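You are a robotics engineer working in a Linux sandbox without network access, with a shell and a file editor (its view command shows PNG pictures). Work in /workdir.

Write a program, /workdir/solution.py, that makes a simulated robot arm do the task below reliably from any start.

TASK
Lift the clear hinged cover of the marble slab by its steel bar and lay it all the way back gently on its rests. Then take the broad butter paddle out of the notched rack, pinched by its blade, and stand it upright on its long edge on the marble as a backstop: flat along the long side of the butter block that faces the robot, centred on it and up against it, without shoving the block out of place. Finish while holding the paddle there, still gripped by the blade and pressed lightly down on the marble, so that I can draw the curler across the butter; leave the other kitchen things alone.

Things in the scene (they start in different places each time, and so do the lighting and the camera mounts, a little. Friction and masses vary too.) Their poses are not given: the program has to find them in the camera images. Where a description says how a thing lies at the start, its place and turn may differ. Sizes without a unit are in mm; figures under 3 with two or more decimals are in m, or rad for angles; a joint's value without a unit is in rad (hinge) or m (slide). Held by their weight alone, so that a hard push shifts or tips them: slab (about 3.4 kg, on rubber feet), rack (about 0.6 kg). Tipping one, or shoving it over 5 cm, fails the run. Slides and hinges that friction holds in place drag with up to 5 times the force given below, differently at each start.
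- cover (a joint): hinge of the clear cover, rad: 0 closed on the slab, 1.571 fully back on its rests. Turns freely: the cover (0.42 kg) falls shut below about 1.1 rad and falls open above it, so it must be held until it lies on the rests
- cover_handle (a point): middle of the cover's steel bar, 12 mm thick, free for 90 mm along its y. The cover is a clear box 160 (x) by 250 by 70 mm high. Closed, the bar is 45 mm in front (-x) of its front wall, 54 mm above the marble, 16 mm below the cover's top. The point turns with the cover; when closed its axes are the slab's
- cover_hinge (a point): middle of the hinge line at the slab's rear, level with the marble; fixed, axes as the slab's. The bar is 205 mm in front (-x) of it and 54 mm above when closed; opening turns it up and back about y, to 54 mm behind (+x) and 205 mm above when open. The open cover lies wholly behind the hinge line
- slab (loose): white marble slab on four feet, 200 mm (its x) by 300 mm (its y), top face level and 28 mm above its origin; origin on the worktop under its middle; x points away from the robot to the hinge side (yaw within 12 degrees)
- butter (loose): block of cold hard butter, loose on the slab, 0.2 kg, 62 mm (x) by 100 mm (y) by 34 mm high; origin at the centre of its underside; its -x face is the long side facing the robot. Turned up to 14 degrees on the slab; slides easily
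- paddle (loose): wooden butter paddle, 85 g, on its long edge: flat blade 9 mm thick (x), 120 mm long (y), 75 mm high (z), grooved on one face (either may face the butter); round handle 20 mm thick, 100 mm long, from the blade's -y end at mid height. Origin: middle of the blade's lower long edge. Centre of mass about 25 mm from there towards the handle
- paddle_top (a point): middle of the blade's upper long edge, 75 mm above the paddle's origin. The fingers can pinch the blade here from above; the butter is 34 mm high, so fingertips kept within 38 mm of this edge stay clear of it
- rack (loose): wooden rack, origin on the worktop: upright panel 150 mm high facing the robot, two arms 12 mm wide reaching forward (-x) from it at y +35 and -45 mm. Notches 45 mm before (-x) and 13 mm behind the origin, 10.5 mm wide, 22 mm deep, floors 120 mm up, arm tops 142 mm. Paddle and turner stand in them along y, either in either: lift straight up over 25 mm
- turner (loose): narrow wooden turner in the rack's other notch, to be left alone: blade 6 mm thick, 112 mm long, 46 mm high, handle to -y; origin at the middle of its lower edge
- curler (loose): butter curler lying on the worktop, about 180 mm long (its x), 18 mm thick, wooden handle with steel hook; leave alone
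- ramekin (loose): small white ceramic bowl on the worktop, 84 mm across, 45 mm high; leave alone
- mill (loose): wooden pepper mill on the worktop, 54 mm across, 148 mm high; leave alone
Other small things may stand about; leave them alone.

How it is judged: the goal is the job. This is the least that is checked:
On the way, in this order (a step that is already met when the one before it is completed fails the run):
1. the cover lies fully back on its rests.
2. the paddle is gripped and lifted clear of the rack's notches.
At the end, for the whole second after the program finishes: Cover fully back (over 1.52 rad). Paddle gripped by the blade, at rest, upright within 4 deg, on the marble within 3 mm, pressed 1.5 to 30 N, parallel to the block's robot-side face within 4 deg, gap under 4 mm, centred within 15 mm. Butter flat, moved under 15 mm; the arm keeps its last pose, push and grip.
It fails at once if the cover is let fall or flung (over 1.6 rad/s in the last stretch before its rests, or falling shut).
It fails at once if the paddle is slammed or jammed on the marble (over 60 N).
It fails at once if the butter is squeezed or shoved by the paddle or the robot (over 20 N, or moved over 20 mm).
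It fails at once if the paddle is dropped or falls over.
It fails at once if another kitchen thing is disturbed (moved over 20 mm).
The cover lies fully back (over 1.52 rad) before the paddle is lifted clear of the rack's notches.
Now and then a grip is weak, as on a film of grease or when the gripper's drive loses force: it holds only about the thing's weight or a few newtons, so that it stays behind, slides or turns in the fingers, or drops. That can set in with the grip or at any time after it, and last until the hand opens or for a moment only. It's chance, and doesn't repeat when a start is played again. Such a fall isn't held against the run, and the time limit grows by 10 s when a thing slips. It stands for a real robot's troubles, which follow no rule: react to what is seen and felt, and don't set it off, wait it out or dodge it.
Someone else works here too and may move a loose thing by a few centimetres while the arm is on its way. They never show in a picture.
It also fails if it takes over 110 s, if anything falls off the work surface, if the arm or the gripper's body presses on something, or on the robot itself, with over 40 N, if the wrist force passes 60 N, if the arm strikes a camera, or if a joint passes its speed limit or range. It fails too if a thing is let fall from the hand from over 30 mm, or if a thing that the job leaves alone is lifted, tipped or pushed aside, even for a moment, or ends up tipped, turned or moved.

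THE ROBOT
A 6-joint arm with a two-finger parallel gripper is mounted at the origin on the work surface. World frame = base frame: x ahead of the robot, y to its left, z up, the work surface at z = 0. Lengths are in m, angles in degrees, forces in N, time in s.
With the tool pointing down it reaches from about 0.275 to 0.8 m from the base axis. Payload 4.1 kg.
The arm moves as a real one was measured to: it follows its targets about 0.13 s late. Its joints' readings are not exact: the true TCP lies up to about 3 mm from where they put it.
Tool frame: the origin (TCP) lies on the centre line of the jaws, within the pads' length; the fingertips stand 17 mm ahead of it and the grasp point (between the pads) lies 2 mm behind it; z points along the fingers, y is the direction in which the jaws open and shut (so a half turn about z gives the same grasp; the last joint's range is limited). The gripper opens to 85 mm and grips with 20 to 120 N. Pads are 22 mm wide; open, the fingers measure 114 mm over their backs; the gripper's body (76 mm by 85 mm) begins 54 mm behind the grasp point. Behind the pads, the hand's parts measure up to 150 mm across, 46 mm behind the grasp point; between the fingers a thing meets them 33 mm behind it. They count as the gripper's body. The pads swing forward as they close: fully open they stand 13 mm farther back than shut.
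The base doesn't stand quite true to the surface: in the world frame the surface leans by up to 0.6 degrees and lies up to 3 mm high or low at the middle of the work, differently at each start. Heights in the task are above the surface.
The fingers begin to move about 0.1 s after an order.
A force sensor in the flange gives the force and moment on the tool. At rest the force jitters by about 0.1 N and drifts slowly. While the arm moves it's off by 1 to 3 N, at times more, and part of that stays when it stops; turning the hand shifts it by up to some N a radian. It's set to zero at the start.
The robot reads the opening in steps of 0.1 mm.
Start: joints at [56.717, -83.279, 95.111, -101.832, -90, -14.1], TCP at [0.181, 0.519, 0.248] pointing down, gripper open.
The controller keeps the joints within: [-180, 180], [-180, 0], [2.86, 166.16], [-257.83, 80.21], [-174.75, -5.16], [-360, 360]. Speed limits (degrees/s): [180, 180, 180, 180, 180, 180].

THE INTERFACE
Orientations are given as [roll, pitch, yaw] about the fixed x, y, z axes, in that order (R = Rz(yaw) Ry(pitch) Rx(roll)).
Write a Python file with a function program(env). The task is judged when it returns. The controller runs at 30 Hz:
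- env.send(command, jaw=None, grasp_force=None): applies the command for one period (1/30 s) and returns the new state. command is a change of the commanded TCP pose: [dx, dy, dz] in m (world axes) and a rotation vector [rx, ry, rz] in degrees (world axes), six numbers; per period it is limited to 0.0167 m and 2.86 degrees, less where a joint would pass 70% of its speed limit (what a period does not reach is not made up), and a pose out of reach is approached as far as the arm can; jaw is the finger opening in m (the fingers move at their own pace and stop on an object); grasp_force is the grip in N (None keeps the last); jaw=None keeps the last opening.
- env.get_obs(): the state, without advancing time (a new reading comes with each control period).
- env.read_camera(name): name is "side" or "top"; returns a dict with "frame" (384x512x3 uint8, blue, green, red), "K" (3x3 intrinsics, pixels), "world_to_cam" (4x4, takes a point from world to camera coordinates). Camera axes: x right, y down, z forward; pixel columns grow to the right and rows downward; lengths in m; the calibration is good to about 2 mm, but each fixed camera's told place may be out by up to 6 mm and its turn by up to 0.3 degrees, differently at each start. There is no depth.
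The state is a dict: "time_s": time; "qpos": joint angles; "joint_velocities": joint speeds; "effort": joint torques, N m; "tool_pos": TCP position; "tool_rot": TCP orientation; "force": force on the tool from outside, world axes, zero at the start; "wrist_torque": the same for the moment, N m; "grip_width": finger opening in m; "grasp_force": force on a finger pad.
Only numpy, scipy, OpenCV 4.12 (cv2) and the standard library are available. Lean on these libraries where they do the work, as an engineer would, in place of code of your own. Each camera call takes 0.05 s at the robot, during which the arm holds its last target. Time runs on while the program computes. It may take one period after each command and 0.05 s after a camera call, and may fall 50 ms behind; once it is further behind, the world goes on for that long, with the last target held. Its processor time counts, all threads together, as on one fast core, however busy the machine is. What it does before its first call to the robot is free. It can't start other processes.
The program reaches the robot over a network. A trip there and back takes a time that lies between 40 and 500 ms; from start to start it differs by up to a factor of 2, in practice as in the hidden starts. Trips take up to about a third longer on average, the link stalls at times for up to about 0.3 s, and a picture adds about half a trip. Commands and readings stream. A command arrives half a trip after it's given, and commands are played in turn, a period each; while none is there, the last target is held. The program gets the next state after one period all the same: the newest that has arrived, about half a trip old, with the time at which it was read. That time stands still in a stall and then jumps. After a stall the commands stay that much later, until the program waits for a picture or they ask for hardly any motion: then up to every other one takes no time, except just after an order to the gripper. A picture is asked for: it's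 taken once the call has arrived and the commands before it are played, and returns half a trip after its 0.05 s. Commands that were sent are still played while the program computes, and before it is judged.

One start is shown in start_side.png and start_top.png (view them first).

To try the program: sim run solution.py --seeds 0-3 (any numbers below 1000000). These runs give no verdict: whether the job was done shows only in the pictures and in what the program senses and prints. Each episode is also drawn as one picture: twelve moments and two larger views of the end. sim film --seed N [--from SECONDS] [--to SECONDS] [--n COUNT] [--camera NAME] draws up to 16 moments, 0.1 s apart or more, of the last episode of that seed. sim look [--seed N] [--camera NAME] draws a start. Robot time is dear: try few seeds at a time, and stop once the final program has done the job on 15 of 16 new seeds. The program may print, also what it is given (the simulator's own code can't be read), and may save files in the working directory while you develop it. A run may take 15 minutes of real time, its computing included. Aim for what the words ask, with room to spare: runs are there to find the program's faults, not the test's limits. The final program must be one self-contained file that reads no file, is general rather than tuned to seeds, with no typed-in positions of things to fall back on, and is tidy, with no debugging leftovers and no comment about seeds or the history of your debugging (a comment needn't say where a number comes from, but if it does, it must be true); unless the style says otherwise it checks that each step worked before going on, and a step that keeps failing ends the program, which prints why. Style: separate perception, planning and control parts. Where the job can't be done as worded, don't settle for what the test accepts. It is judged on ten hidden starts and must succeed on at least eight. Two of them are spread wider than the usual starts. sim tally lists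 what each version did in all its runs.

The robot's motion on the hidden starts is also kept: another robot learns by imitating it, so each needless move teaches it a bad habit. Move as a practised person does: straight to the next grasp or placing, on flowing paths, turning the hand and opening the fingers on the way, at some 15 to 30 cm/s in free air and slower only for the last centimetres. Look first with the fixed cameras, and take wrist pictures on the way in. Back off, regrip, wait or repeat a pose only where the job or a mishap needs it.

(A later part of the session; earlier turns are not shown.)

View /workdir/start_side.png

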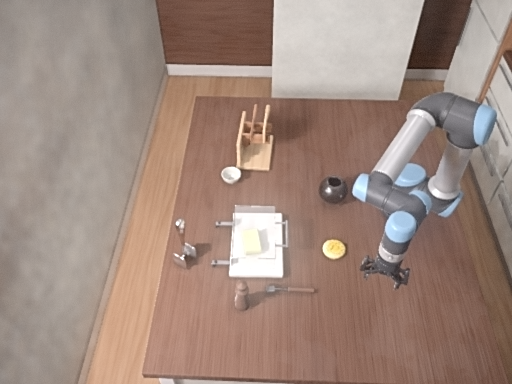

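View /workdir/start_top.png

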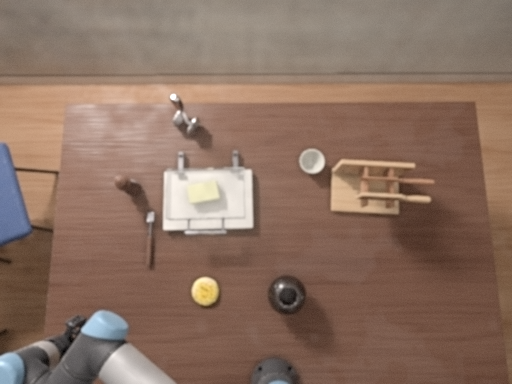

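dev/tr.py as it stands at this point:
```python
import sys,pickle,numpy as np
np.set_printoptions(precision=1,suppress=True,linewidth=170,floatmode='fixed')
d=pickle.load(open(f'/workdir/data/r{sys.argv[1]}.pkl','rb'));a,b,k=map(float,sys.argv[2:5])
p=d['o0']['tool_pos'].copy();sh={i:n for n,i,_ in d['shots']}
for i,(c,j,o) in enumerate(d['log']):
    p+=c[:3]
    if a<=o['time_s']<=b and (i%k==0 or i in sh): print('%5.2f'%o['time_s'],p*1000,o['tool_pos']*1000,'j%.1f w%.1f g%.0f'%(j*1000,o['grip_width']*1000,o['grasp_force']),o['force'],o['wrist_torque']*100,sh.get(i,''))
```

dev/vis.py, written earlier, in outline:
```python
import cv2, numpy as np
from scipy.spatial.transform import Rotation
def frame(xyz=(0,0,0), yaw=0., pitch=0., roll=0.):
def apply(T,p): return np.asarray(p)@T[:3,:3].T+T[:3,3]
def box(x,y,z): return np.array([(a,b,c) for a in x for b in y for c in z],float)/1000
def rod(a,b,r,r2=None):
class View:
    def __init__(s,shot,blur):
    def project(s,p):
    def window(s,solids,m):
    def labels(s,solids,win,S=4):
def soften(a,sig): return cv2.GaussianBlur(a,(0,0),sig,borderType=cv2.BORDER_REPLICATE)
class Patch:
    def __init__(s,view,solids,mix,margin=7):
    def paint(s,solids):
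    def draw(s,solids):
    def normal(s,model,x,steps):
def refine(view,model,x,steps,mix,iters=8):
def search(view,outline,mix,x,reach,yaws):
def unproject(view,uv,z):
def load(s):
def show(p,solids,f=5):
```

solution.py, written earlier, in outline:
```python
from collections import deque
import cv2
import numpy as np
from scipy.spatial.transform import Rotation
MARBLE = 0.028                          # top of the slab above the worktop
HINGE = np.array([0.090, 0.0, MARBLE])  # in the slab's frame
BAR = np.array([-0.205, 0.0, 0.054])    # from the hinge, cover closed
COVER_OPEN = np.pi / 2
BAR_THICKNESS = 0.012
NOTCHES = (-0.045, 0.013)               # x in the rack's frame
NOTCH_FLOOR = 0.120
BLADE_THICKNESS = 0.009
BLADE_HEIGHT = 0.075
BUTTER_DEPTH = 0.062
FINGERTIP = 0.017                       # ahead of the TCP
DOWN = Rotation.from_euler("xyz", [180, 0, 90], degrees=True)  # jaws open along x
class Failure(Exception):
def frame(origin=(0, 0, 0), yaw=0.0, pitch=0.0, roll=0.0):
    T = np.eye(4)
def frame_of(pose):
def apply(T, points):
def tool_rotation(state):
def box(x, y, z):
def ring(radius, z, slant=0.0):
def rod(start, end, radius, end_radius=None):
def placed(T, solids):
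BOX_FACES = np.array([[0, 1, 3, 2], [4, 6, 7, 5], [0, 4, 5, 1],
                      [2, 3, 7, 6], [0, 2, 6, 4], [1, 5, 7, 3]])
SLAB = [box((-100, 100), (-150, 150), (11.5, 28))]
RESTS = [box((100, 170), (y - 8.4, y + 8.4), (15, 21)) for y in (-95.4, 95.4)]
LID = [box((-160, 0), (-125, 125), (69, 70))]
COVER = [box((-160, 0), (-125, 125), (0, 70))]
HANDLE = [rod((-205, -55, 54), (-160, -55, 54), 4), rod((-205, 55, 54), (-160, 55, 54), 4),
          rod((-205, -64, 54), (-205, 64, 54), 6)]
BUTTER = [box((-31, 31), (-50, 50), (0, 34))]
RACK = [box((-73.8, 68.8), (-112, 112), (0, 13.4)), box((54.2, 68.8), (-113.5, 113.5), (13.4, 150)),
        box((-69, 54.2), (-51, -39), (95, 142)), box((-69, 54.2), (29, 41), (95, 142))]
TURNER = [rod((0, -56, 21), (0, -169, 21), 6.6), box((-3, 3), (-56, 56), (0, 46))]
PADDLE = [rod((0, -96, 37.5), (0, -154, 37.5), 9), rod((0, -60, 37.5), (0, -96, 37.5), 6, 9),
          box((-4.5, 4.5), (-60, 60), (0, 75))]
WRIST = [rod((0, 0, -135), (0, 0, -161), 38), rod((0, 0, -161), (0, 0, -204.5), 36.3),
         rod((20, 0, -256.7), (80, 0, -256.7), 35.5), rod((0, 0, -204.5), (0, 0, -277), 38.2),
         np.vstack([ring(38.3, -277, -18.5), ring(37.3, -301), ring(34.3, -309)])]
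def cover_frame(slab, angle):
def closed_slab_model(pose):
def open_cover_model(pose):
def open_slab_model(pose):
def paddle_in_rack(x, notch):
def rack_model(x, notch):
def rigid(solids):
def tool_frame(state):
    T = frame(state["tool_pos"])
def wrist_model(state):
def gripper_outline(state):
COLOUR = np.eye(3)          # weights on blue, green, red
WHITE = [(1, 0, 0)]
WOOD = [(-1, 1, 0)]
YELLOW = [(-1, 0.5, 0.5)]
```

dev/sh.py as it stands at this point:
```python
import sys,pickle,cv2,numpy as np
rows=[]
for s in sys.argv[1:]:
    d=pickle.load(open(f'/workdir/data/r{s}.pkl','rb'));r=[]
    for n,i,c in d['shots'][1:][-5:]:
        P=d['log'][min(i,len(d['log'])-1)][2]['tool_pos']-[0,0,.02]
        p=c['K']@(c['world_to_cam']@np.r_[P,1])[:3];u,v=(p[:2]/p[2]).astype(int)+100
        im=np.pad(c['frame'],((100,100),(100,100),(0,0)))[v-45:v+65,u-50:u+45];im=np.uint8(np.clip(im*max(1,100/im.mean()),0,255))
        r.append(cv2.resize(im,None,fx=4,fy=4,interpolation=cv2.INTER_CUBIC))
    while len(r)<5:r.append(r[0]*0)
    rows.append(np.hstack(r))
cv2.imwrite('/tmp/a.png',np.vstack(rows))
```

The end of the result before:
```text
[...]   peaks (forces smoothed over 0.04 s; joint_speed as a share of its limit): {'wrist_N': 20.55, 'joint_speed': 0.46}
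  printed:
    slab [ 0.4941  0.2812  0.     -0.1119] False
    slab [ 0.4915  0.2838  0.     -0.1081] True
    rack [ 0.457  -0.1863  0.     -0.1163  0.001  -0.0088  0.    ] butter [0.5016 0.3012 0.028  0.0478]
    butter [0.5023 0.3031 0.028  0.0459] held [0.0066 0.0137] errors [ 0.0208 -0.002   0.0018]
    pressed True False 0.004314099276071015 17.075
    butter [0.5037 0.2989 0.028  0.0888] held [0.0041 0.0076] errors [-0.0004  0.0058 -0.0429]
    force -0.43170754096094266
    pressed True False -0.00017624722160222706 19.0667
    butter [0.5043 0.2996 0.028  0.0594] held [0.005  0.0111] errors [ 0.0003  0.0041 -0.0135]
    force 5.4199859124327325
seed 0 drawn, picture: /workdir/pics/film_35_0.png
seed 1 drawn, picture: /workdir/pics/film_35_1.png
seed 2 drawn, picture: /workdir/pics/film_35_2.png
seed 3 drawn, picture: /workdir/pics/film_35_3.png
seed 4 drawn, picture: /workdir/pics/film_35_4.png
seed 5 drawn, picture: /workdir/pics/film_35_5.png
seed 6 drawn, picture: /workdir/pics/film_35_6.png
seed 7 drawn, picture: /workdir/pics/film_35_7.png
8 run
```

```bash
cd /workdir/dev; cat > pl.py <<'E'
import sys,pickle,cv2,numpy as np
rows=[]
for s in sys.argv[1:]:
    d=pickle.load(open(f'/workdir/data/r{s}.pkl','rb'));L=[o for _,_,o in d['log']];t=np.array([o['time_s'] for o in L])
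    im=np.full((200,1500,3),255,np.uint8);X=t*50
    for k in range(30): cv2.line(im,(k*50,0),(k*50,200),(225,)*3);cv2.putText(im,str(k),(k*50,197),0,.35,(0,0,0))
    for f in (-20,-10,0,10,20): cv2.line(im,(0,120-3*f),(1500,120-3*f),(200,)*3)
    def pl(y,c): cv2.polylines(im,[np.int32(np.c_[X,y]*8)],False,c,1,cv2.LINE_AA,3)
    F=np.array([o['force'] for o in L])
    for k,c in enumerate([(0,0,255),(0,160,0),(255,0,0)]): pl(120-3*F[:,k],c)
    pl(190-3*np.array([o['grasp_force'] for o in L]),(0,160,255));pl(190-3000*np.array([o['grip_width'] for o in L]),(200,0,200));pl(190-600*np.array([o['tool_pos'][2] for o in L]),(0,0,0))
    cv2.putText(im,s,(5,20),0,.7,(0,0,0));rows.append(im)
cv2.imwrite('/tmp/b.png',np.vstack(rows))
E
python3 pl.py 0 1 2 3 4 5 6 7; python3 sh.py 2 5 6 7
```

View /tmp/b.png

View /tmp/a.png

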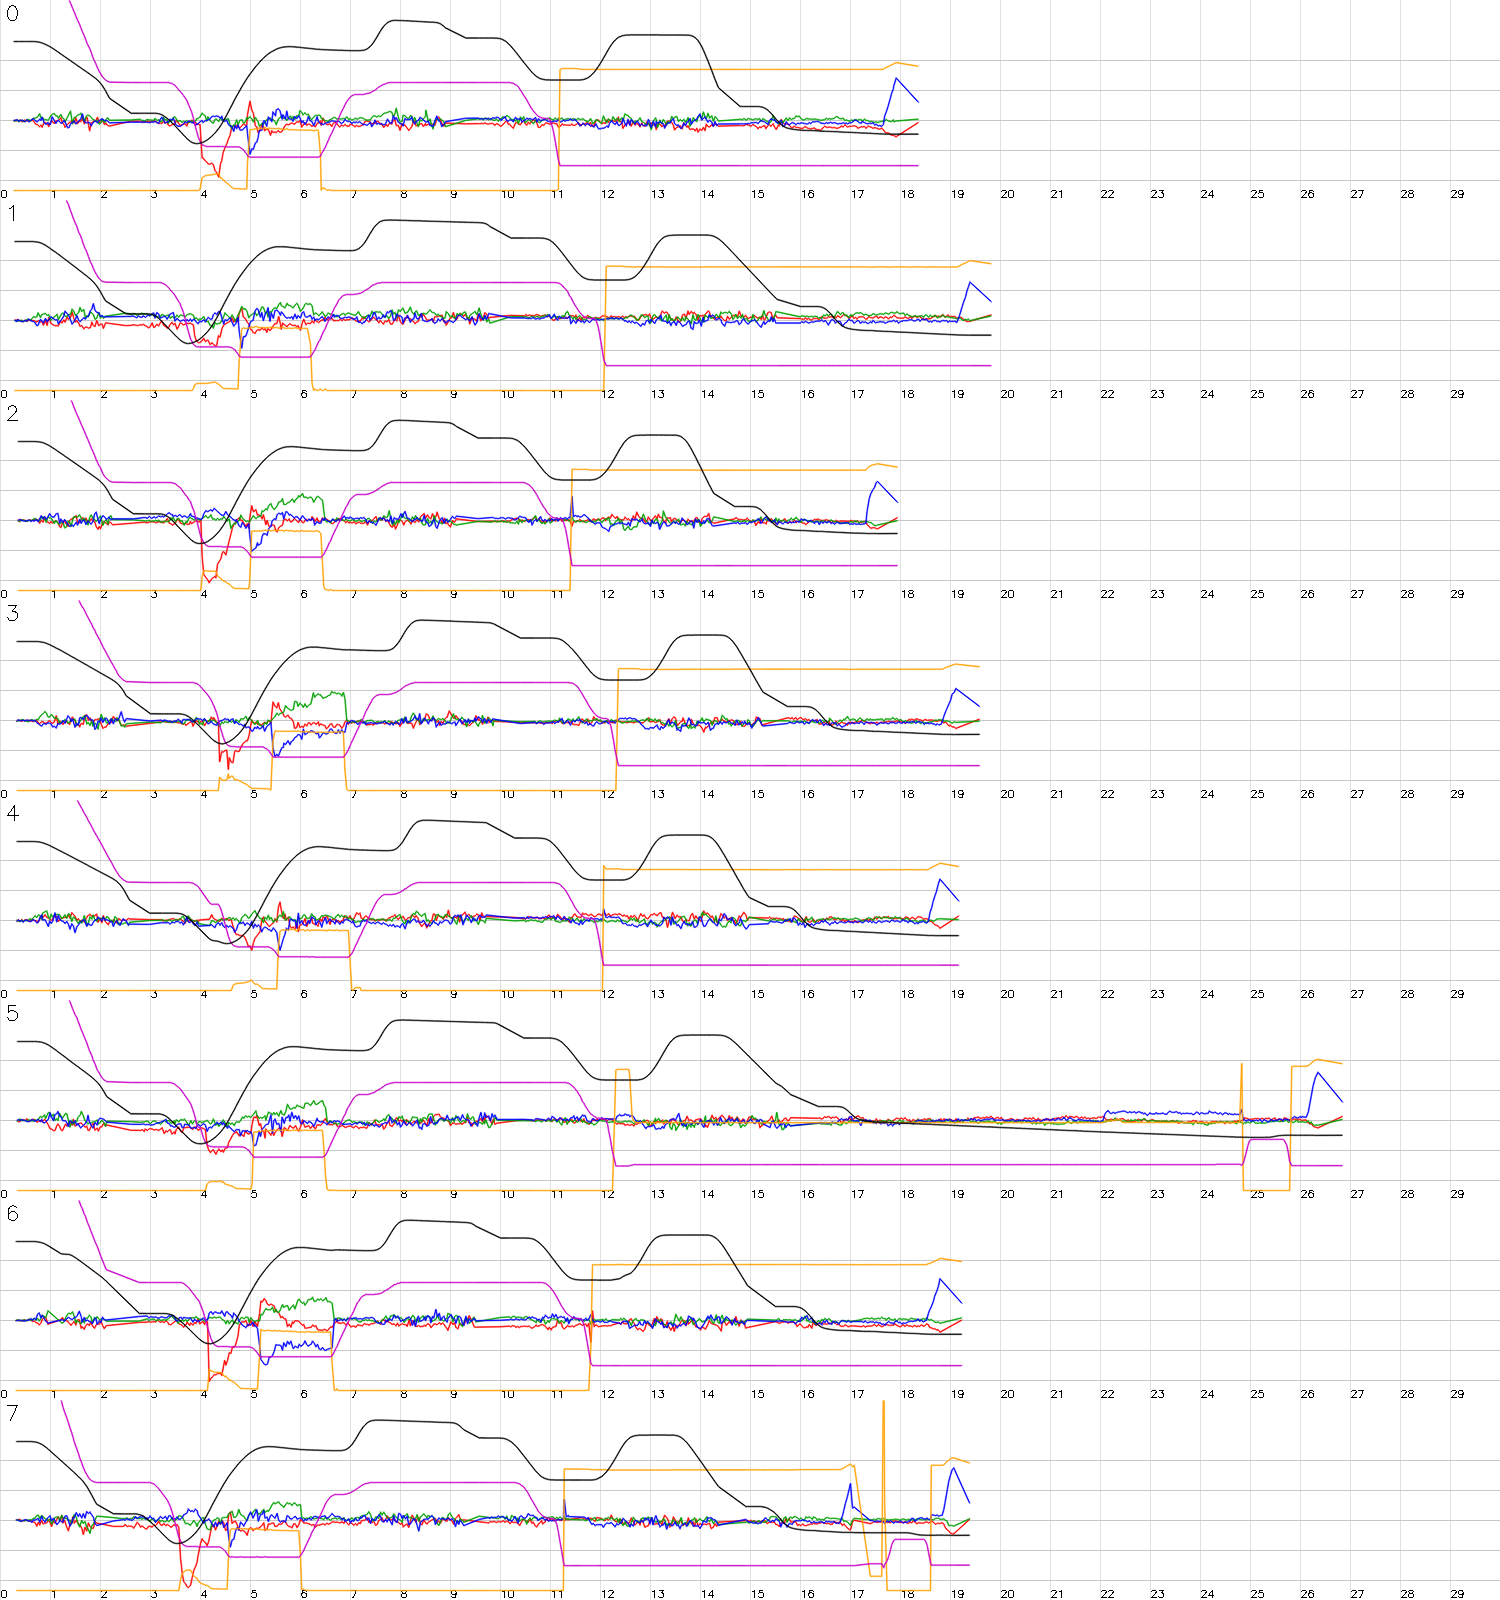

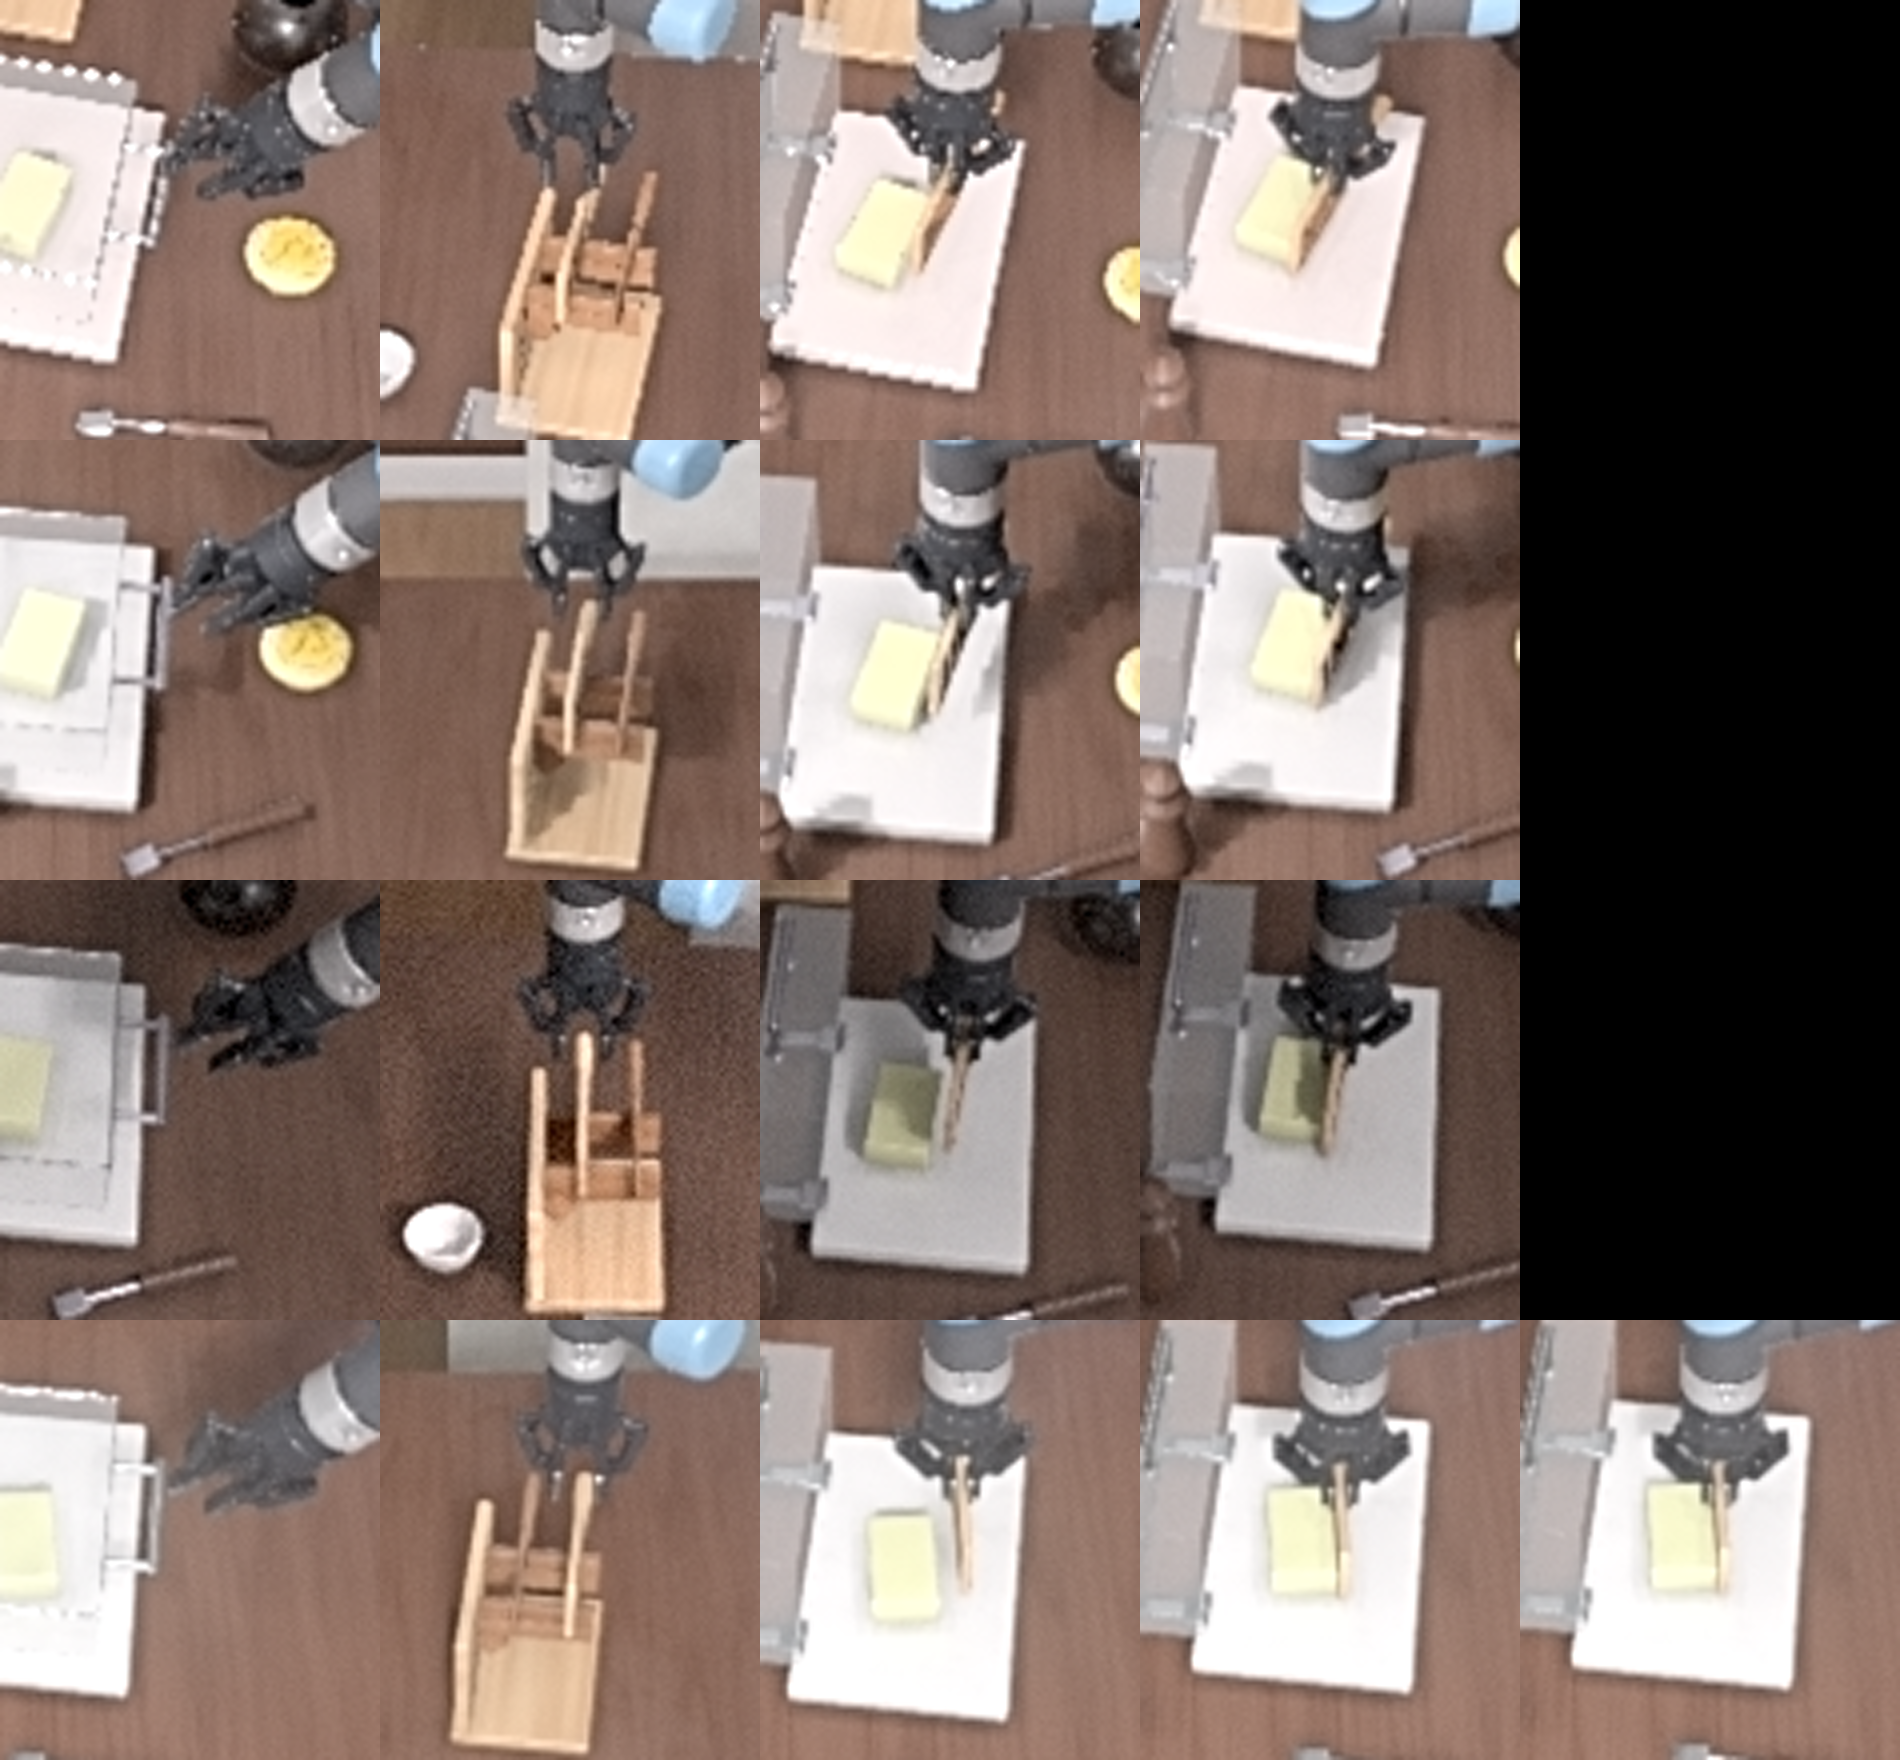

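```bash
cd /workdir/dev; python3 tr.py 5 12.1 13.6 2; python3 tr.py 5 21.8 22.3 4; python3 tr.py 7 16.7 17.8 2; python3 tr.py 2 11.1 11.6 1;python3 tr.py 6 11.5 11.9 1
```

```bash
cd /workdir/dev; cat > t5.py <<'E'
import sys,pickle,time;sys.path.insert(0,'/workdir')
from solution import *
import vis
np.set_printoptions(precision=1,suppress=True,linewidth=190)
ims=[]
for s in range(8):
  d=pickle.load(open(f'/workdir/data/r{s}.pkl','rb'));top=View('top',d['shots'][0][2])
  sl,r,n=survey(top);bt=locate_butter(top,sl);out={0:[],1:[]};sag=[]
  for k,(_,i,c) in enumerate(d['shots'][1:5]):
    o=d['log'][i][2];v=View('side',c);align_to_hand(v,o)
    if k<2: sl,op=locate_slab(v,sl)
    if k==0: continue
    v.hide(open_cover_model(sl));raw=v.image;b=soften(raw,.6);norm=b*200/(b[...,1:].mean(2,keepdims=True)+10)
    P=held_paddle(np.r_[o['tool_pos'],0,np.radians(o['tool_rot'][2]-90),0]);free=v.free.copy()
    if k>1: v.hide(placed(P,PADDLE))
    for m,im in enumerate((raw,norm)):
        v.image=im;b=locate_butter(v,sl)
        if k==1:
            if m==0: v1=v;b1=[]
            b1.append(b);out[m]+=[np.degrees(b[3]-bt[3])]
        else:
            e=np.r_[v.point_at(v1.project(b1[m][:3]),MARBLE),b1[m][3]];q=apply(np.linalg.inv(frame_of(e)),b[:3]);out[m]+=[q[0]*1000,q[1]*1000,np.degrees(b[3]-e[3])]
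    if k>1:
        v.free=free
        for im in (raw,norm):
            v.image=im
            model=lambda x:placed(P@frame((x[0],0,x[1])),PADDLE[-1:])
            zs=np.arange(-.03,.021,.005);x=(0,zs[likeliest(v,[model((0,z)) for z in zs],[(0,-1,1)])])
            sag+=list(refine(v,model,x,[.002,.004],[(0,-1,1)],ties=(PLAIN,)*4)*1000)
        if k==2:
            p=Patch(v,model((0,0))+model((0,-.03)),[(0,-1,1)]);ims.append(cv2.resize(np.repeat(np.uint8((p.image*4+40).clip(0,255)*(.5+.5*p.free[...,None])),3,2),None,fx=6,fy=6))
  print(s,np.array(out[0]),np.array(out[1]),np.array(sag))
cv2.imwrite('/tmp/a.png',vis.tile(ims,8))
E
OPENBLAS_NUM_THREADS=1 python3 t5.py
```

View /tmp/a.png

```text
12.10 [ 492.2 -340.6  184.0] [ 492.2 -340.6  184.1] j0.0 w23.7 g0 [ 0.3 -0.3  0.6] [-3.6 -0.0  1.7] 
12.17 [ 492.2 -340.6  184.0] [ 492.2 -340.6  184.0] j0.0 w19.8 g0 [ 0.4 -0.6  0.4] [-4.8  0.2  1.6] 
12.23 [ 492.2 -340.6  184.0] [ 492.2 -340.6  184.0] j0.0 w13.5 g0 [ 0.4 -0.4  0.4] [-4.1 -1.3  2.8] 
12.31 [ 492.2 -340.6  184.0] [ 492.1 -340.6  184.1] j0.0 w8.1 g40 [-1.0 -0.1  0.4] [ 3.3 32.5  5.5] 
12.37 [ 492.2 -340.6  184.1] [ 492.1 -340.6  184.1] j0.0 w8.1 g40 [-0.8 -0.5  1.6] [ 2.6 25.6  6.5] 
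12.41 [ 492.2 -340.6  184.9] [ 492.2 -340.6  184.1] j0.0 w8.1 g40 [-1.0 -0.7  1.6] [ 2.1 25.4  6.0] 
12.49 [ 492.2 -340.6  187.2] [ 492.1 -340.6  184.1] j0.0 w8.1 g40 [-1.7 -0.2  2.2] [ 5.2 42.4 10.1] 
12.57 [ 492.2 -340.6  191.4] [ 492.1 -340.6  184.1] j0.0 w8.1 g40 [-1.5 -0.2  1.8] [ 3.0 37.5  9.1] 
12.63 [ 492.2 -340.6  197.4] [ 492.1 -340.6  184.0] j0.0 w8.4 g24 [-1.4 -0.6  1.7] [-3.3 40.0  9.6] 
12.70 [ 492.2 -340.6  205.1] [ 492.1 -340.6  184.1] j0.0 w8.6 g23 [-1.2 -0.7  0.0] [-8.1 32.4  7.2] 
12.76 [ 492.2 -340.6  214.0] [ 492.0 -340.6  184.3] j0.0 w8.6 g23 [-0.9 -0.4 -0.5] [-1.7 29.5  4.7] 
12.83 [ 492.2 -340.6  223.7] [ 492.0 -340.5  185.6] j0.0 w8.6 g23 [-0.5 -0.4 -1.0] [-2.3 22.9  4.5] 
12.91 [ 492.2 -340.3  233.9] [ 492.0 -340.5  188.8] j0.0 w8.6 g23 [-0.1 -0.6 -2.7] [-2.4 11.8  6.1] 
12.96 [ 492.2 -338.6  243.4] [ 492.0 -340.5  192.1] j0.0 w8.6 g23 [-0.2 -1.7 -2.1] [-2.8 10.2  6.1] 
13.03 [ 492.1 -333.4  251.0] [ 492.1 -340.5  199.0] j0.0 w8.6 g23 [-1.4 -1.2 -1.8] [-4.8 15.0  8.0] 
13.10 [ 492.0 -323.7  255.9] [ 492.1 -340.6  206.7] j0.0 w8.6 g23 [-1.0  0.7 -2.8] [-3.3  3.7  3.1] 
13.17 [ 491.8 -309.6  258.3] [ 492.2 -340.6  215.6] j0.0 w8.6 g23 [-0.5  0.7 -2.6] [-4.6 -2.1  2.6] 
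13.24 [ 491.7 -292.7  258.9] [ 492.2 -340.5  226.4] j0.0 w8.6 g23 [ 0.2 -0.5 -2.0] [-8.5 -2.9  3.4] 
13.30 [ 491.5 -274.8  259.0] [ 492.2 -339.7  234.9] j0.0 w8.6 g23 [-0.7  0.1 -1.3] [-8.9 -3.3  1.9] 
13.38 [ 491.3 -256.8  259.0] [ 492.2 -336.2  244.7] j0.0 w8.6 g23 [-0.8 -0.9 -0.5] [-17.3  -0.0   1.7] 
13.43 [ 491.1 -238.8  259.0] [ 492.2 -331.5  249.9] j0.0 w8.6 g23 [ 0.5 -3.0  0.3] [-26.2   0.4   4.9] 
13.50 [ 490.9 -220.8  259.0] [ 492.0 -320.0  255.0] j0.0 w8.6 g23 [-0.2 -2.1  0.2] [-20.4   0.9   3.1] 
13.57 [ 490.7 -202.8  259.0] [ 492.0 -306.0  257.4] j0.0 w8.6 g23 [-1.7 -1.7  2.3] [-16.4   0.0   5.0] 
21.82 [500.7 244.8  96.9] [500.6 244.8  98.3] j0.0 w8.6 g23 [ 0.6 -0.4 -0.2] [-1.6 -3.8  2.4] 
21.96 [500.7 244.8  96.5] [500.7 244.8  97.8] j0.0 w8.6 g23 [ 1.1 -0.5 -0.2] [-1.3 -3.9  1.7] 
22.09 [500.7 244.8  95.9] [500.7 244.8  97.3] j0.0 w8.6 g23 [ 0.9 -0.5  2.2] [-8.5 12.3  2.4] 
22.22 [500.7 244.8  95.6] [500.8 244.9  97.0] j0.0 w8.6 g23 [ 0.4 -0.1  2.3] [ 1.8 12.3  0.8] 
16.73 [469.4 277.6  96.0] [469.3 277.6  97.3] j0.0 w8.3 g40 [-0.9  0.6 -0.8] [2.3 6.4 1.3] 
16.79 [469.4 277.6  95.6] [469.3 277.6  97.1] j0.0 w8.3 g40 [-0.6  0.5 -0.6] [0.9 7.0 1.0] 
16.87 [469.4 277.6  95.4] [469.4 277.6  96.8] j0.0 w8.3 g41 [-1.2 -0.3  3.3] [-9.6 32.3  1.2] 
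16.93 [469.4 277.6  95.3] [469.5 277.6  96.8] j0.0 w8.3 g42 [-2.4 -0.4  7.6] [-22.1  58.0   1.7] 
17.00 [469.4 277.6  95.7] [469.7 277.7  96.7] j0.0 w8.3 g42 [-3.2 -1.7 12.3] [-33.9  83.1   2.0] 
17.07 [469.4 277.6  96.2] [469.7 277.7  96.3] j0.0 w8.3 g42 [0.1 0.7 4.4] [  4.1 -13.4   2.4] 
17.40 [469.4 277.6  96.2] [469.4 277.6  96.1] j0.0 w8.9 g5 [-1.1  0.2 -0.1] [ 1.8 -0.1  1.2] side
17.43 [469.4 277.6  96.2] [469.4 277.6  96.1] j8.9 w8.9 g5 [-0.8  0.2  0.0] [ 0.4 -0.5  0.3] 
17.49 [469.4 277.6  96.2] [469.4 277.6  96.1] j11.0 w8.9 g5 [-0.4  0.1 -0.5] [0.8 0.4 0.4] 
17.57 [469.4 277.6  96.2] [469.4 277.6  96.2] j15.8 w8.9 g5 [-0.5  0.6 -0.4] [ 1.6 -0.3 -0.6] 
17.62 [469.4 277.6  96.2] [469.4 277.6  96.1] j17.0 w8.9 g5 [-0.5  0.4 -0.1] [ 0.3 -0.3  0.4] 
17.68 [469.4 277.6  96.2] [469.5 277.6  96.3] j17.0 w8.6 g29 [-0.0  0.3 -1.0] [ 1.4 -1.3  0.9] 
17.77 [469.4 277.6  96.2] [469.4 277.6  96.2] j17.0 w11.4 g0 [-0.5  0.1 -0.5] [0.0 1.7 0.7] 
11.10 [ 571.5 -190.9  184.0] [ 571.4 -190.8  185.3] j9.0 w24.1 g0 [-0.2  0.3  0.3] [-0.3 -0.7  0.3] 
11.12 [ 571.5 -190.9  184.0] [ 571.4 -190.8  184.9] j5.7 w24.1 g0 [0.1 0.2 0.9] [-0.4 -1.0  0.7] 
11.15 [ 571.5 -190.9  184.0] [ 571.4 -190.8  184.6] j2.7 w24.0 g0 [ 0.1  0.4 -0.2] [-0.9 -1.4  1.2] 
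11.20 [ 571.5 -190.9  184.0] [ 571.4 -190.9  184.2] j0.8 w24.0 g0 [0.3 0.5 0.9] [0.2 0.3 0.3] 
11.23 [ 571.5 -190.9  184.0] [ 571.4 -190.9  184.1] j0.1 w23.7 g0 [-0.2  0.2  0.5] [-1.0 -0.8  0.2] 
11.27 [ 571.5 -190.9  184.0] [ 571.4 -190.9  184.1] j0.0 w22.5 g0 [ 0.3 -0.1  0.7] [-0.9 -0.9  0.6] 
11.30 [ 571.5 -190.9  184.0] [ 571.5 -190.9  184.0] j0.0 w20.6 g0 [-0.0  0.3  0.9] [-1.2 -0.8  0.7] 
11.33 [ 571.5 -190.9  184.0] [ 571.5 -190.9  184.0] j0.0 w17.8 g0 [0.0 0.4 0.5] [-0.5 -1.3  0.2] 
11.37 [ 571.5 -190.9  184.0] [ 571.5 -190.9  184.0] j0.0 w14.5 g0 [ 0.3 -0.1  0.9] [-0.9 -1.0 -0.6] 
11.39 [ 571.5 -190.9  184.0] [ 571.5 -190.9  184.0] j0.0 w12.1 g0 [-0.2 -0.1  0.8] [ 0.1 -0.4 -0.4] 
11.43 [ 571.5 -190.9  184.0] [ 571.5 -190.9  184.0] j0.0 w8.3 g40 [-1.9  1.1  8.0] [21.5 57.8 -2.5] 
11.46 [ 571.5 -190.9  184.0] [ 571.5 -190.9  184.1] j0.0 w8.3 g40 [-0.3  0.2  1.3] [ 2.3 -3.6 -0.1] 
11.50 [ 571.5 -190.9  184.1] [ 571.5 -190.9  184.1] j0.0 w8.3 g40 [-0.4 -0.6  1.6] [ 0.9 -0.7 -0.0] 
11.53 [ 571.5 -190.9  184.4] [ 571.5 -190.9  184.1] j0.0 w8.3 g40 [-0.1 -0.3  1.3] [0.3 0.3 0.3] 
11.56 [ 571.5 -190.9  184.9] [ 571.5 -190.9  184.1] j0.0 w8.3 g40 [-0.2 -0.1  1.5] [ 0.9 -0.4  0.1] 
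11.58 [ 571.5 -190.9  185.8] [ 571.5 -190.9  184.1] j0.0 w8.3 g40 [ 0.3 -0.5  1.1] [-0.5 -0.3 -0.2] 
11.51 [ 666.0 -217.8  184.0] [ 666.0 -217.8  184.7] j2.7 w24.0 g0 [-1.7  0.3  0.6] [ 0.2  2.7 -2.1] 
11.54 [ 666.0 -217.8  184.0] [ 666.0 -217.8  184.4] j0.8 w24.0 g0 [-1.5  0.4  0.7] [-0.3  3.0 -2.5] 
11.57 [ 666.0 -217.8  184.0] [ 666.0 -217.8  184.2] j0.1 w24.0 g0 [-1.1 -0.2  0.1] [ 0.7  3.7 -1.8] 
11.61 [ 666.0 -217.8  184.0] [ 666.0 -217.8  184.1] j0.0 w23.8 g0 [-1.2  0.6  0.5] [-0.7  3.5 -2.2] 
11.63 [ 666.0 -217.8  184.0] [ 666.0 -217.8  184.1] j0.0 w23.5 g0 [-1.6 -0.1  0.0] [ 0.1  3.4 -3.1] 
11.68 [ 666.0 -217.8  184.0] [ 666.0 -217.8  184.0] j0.0 w21.5 g0 [-1.4 -0.3  0.2] [-0.8  2.5 -2.8] 
11.71 [ 666.0 -217.8  184.0] [ 666.0 -217.8  184.0] j0.0 w18.6 g0 [-1.2  0.1  0.7] [-1.3  2.5 -3.3] 
11.73 [ 666.0 -217.8  184.0] [ 666.0 -217.8  184.0] j0.0 w16.3 g0 [-2.1  0.3  0.0] [-3.0 15.9 -2.7] 
11.77 [ 666.0 -217.8  184.0] [ 666.0 -217.8  184.0] j0.0 w13.0 g0 [-0.9  0.4  0.4] [-1.6  2.5 -1.6] 
11.81 [ 666.0 -217.8  184.0] [ 665.8 -217.8  184.0] j0.0 w9.0 g14 [-7.2 -1.3  2.0] [-29.8 172.2  10.7] 
11.84 [ 666.0 -217.8  184.0] [ 666.0 -217.8  184.1] j0.0 w8.3 g42 [ 3.2 -0.6  0.2] [ -8.5 -94.8   3.1] 
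11.88 [ 666.0 -217.8  184.0] [ 666.0 -217.8  184.0] j0.0 w8.3 g42 [-2.0  0.3 -0.5] [ 1.1 10.1 -3.8]
```

```text
0 [-1.7  0.8 -0.2  1.7  1.7  0.4 -0. ] [-2.3 -2.2  0.7 -3.8  1.4  2.6  0.1] [ 1.2 10.6  1.  15.4  0.4  1.5  0.4  2.3]
1 [ 0.5 -0.2  0.4  1.  -1.6 -2.2  1.1] [ 1.9 -2.2  0.2  1.2 -1.8 -1.6 -0.1] [ 0.8 13.8 -0.6  5.8  0.1 20.4 -2.3 14.9]
2 [ 0.4 -0.9 -1.5 -2.7 -0.9 -2.7 -2.3] [-1.7 -0.4 -2.9 -0.6 -0.   0.2  1.5] [-0.1 -0.5 -2.4  5.6 -1.5  8.  -3.3 10.9]
3 [ 0.2 -1.1 -0.3 -0.5 -0.7 -0.2 -1.6] [ 0.1 -1.1 -0.4 -0.5 -0.4  1.5 -1. ] [ 1.4  1.8  0.1  5.8  0.3  4.7 -0.9  6.7]
4 [ 2.  -1.1 -0.8 -2.1 -1.3 -1.2 -2.8] [ 0.7 -1.1  0.  -1.  -1.1  2.4 -1.3] [ 1.3  4.8 -0.6 11.3  0.8  3.4 -0.8  8.5]
5 [ 1.  -0.6 -0.  -1.5 -1.3 -0.6  0.4] [-0.8  1.4 -0.5  3.3  0.9 -0.2  2.6] [-0.5 -3.1 -1.3 -6.  -2.9 13.6 -7.  14.4]
6 [ 0.1  1.7  0.4  0.5  9.9 -2.   0.4] [-0.5  0.4 -0.5  0.9  5.9 -1.9 -2.3] [ 4.6 11.9  4.6 12.2  5.9 11.4  6.7  9.5]
7 [-0.4 -0.1  0.6 -0.2  2.3  0.5  0.9] [ 0.1 -0.4 -0.1 -0.5  2.1  0.8  1.9] [1.7 6.6 3.2 9.7 0.6 7.1 1.4 9.2]
```

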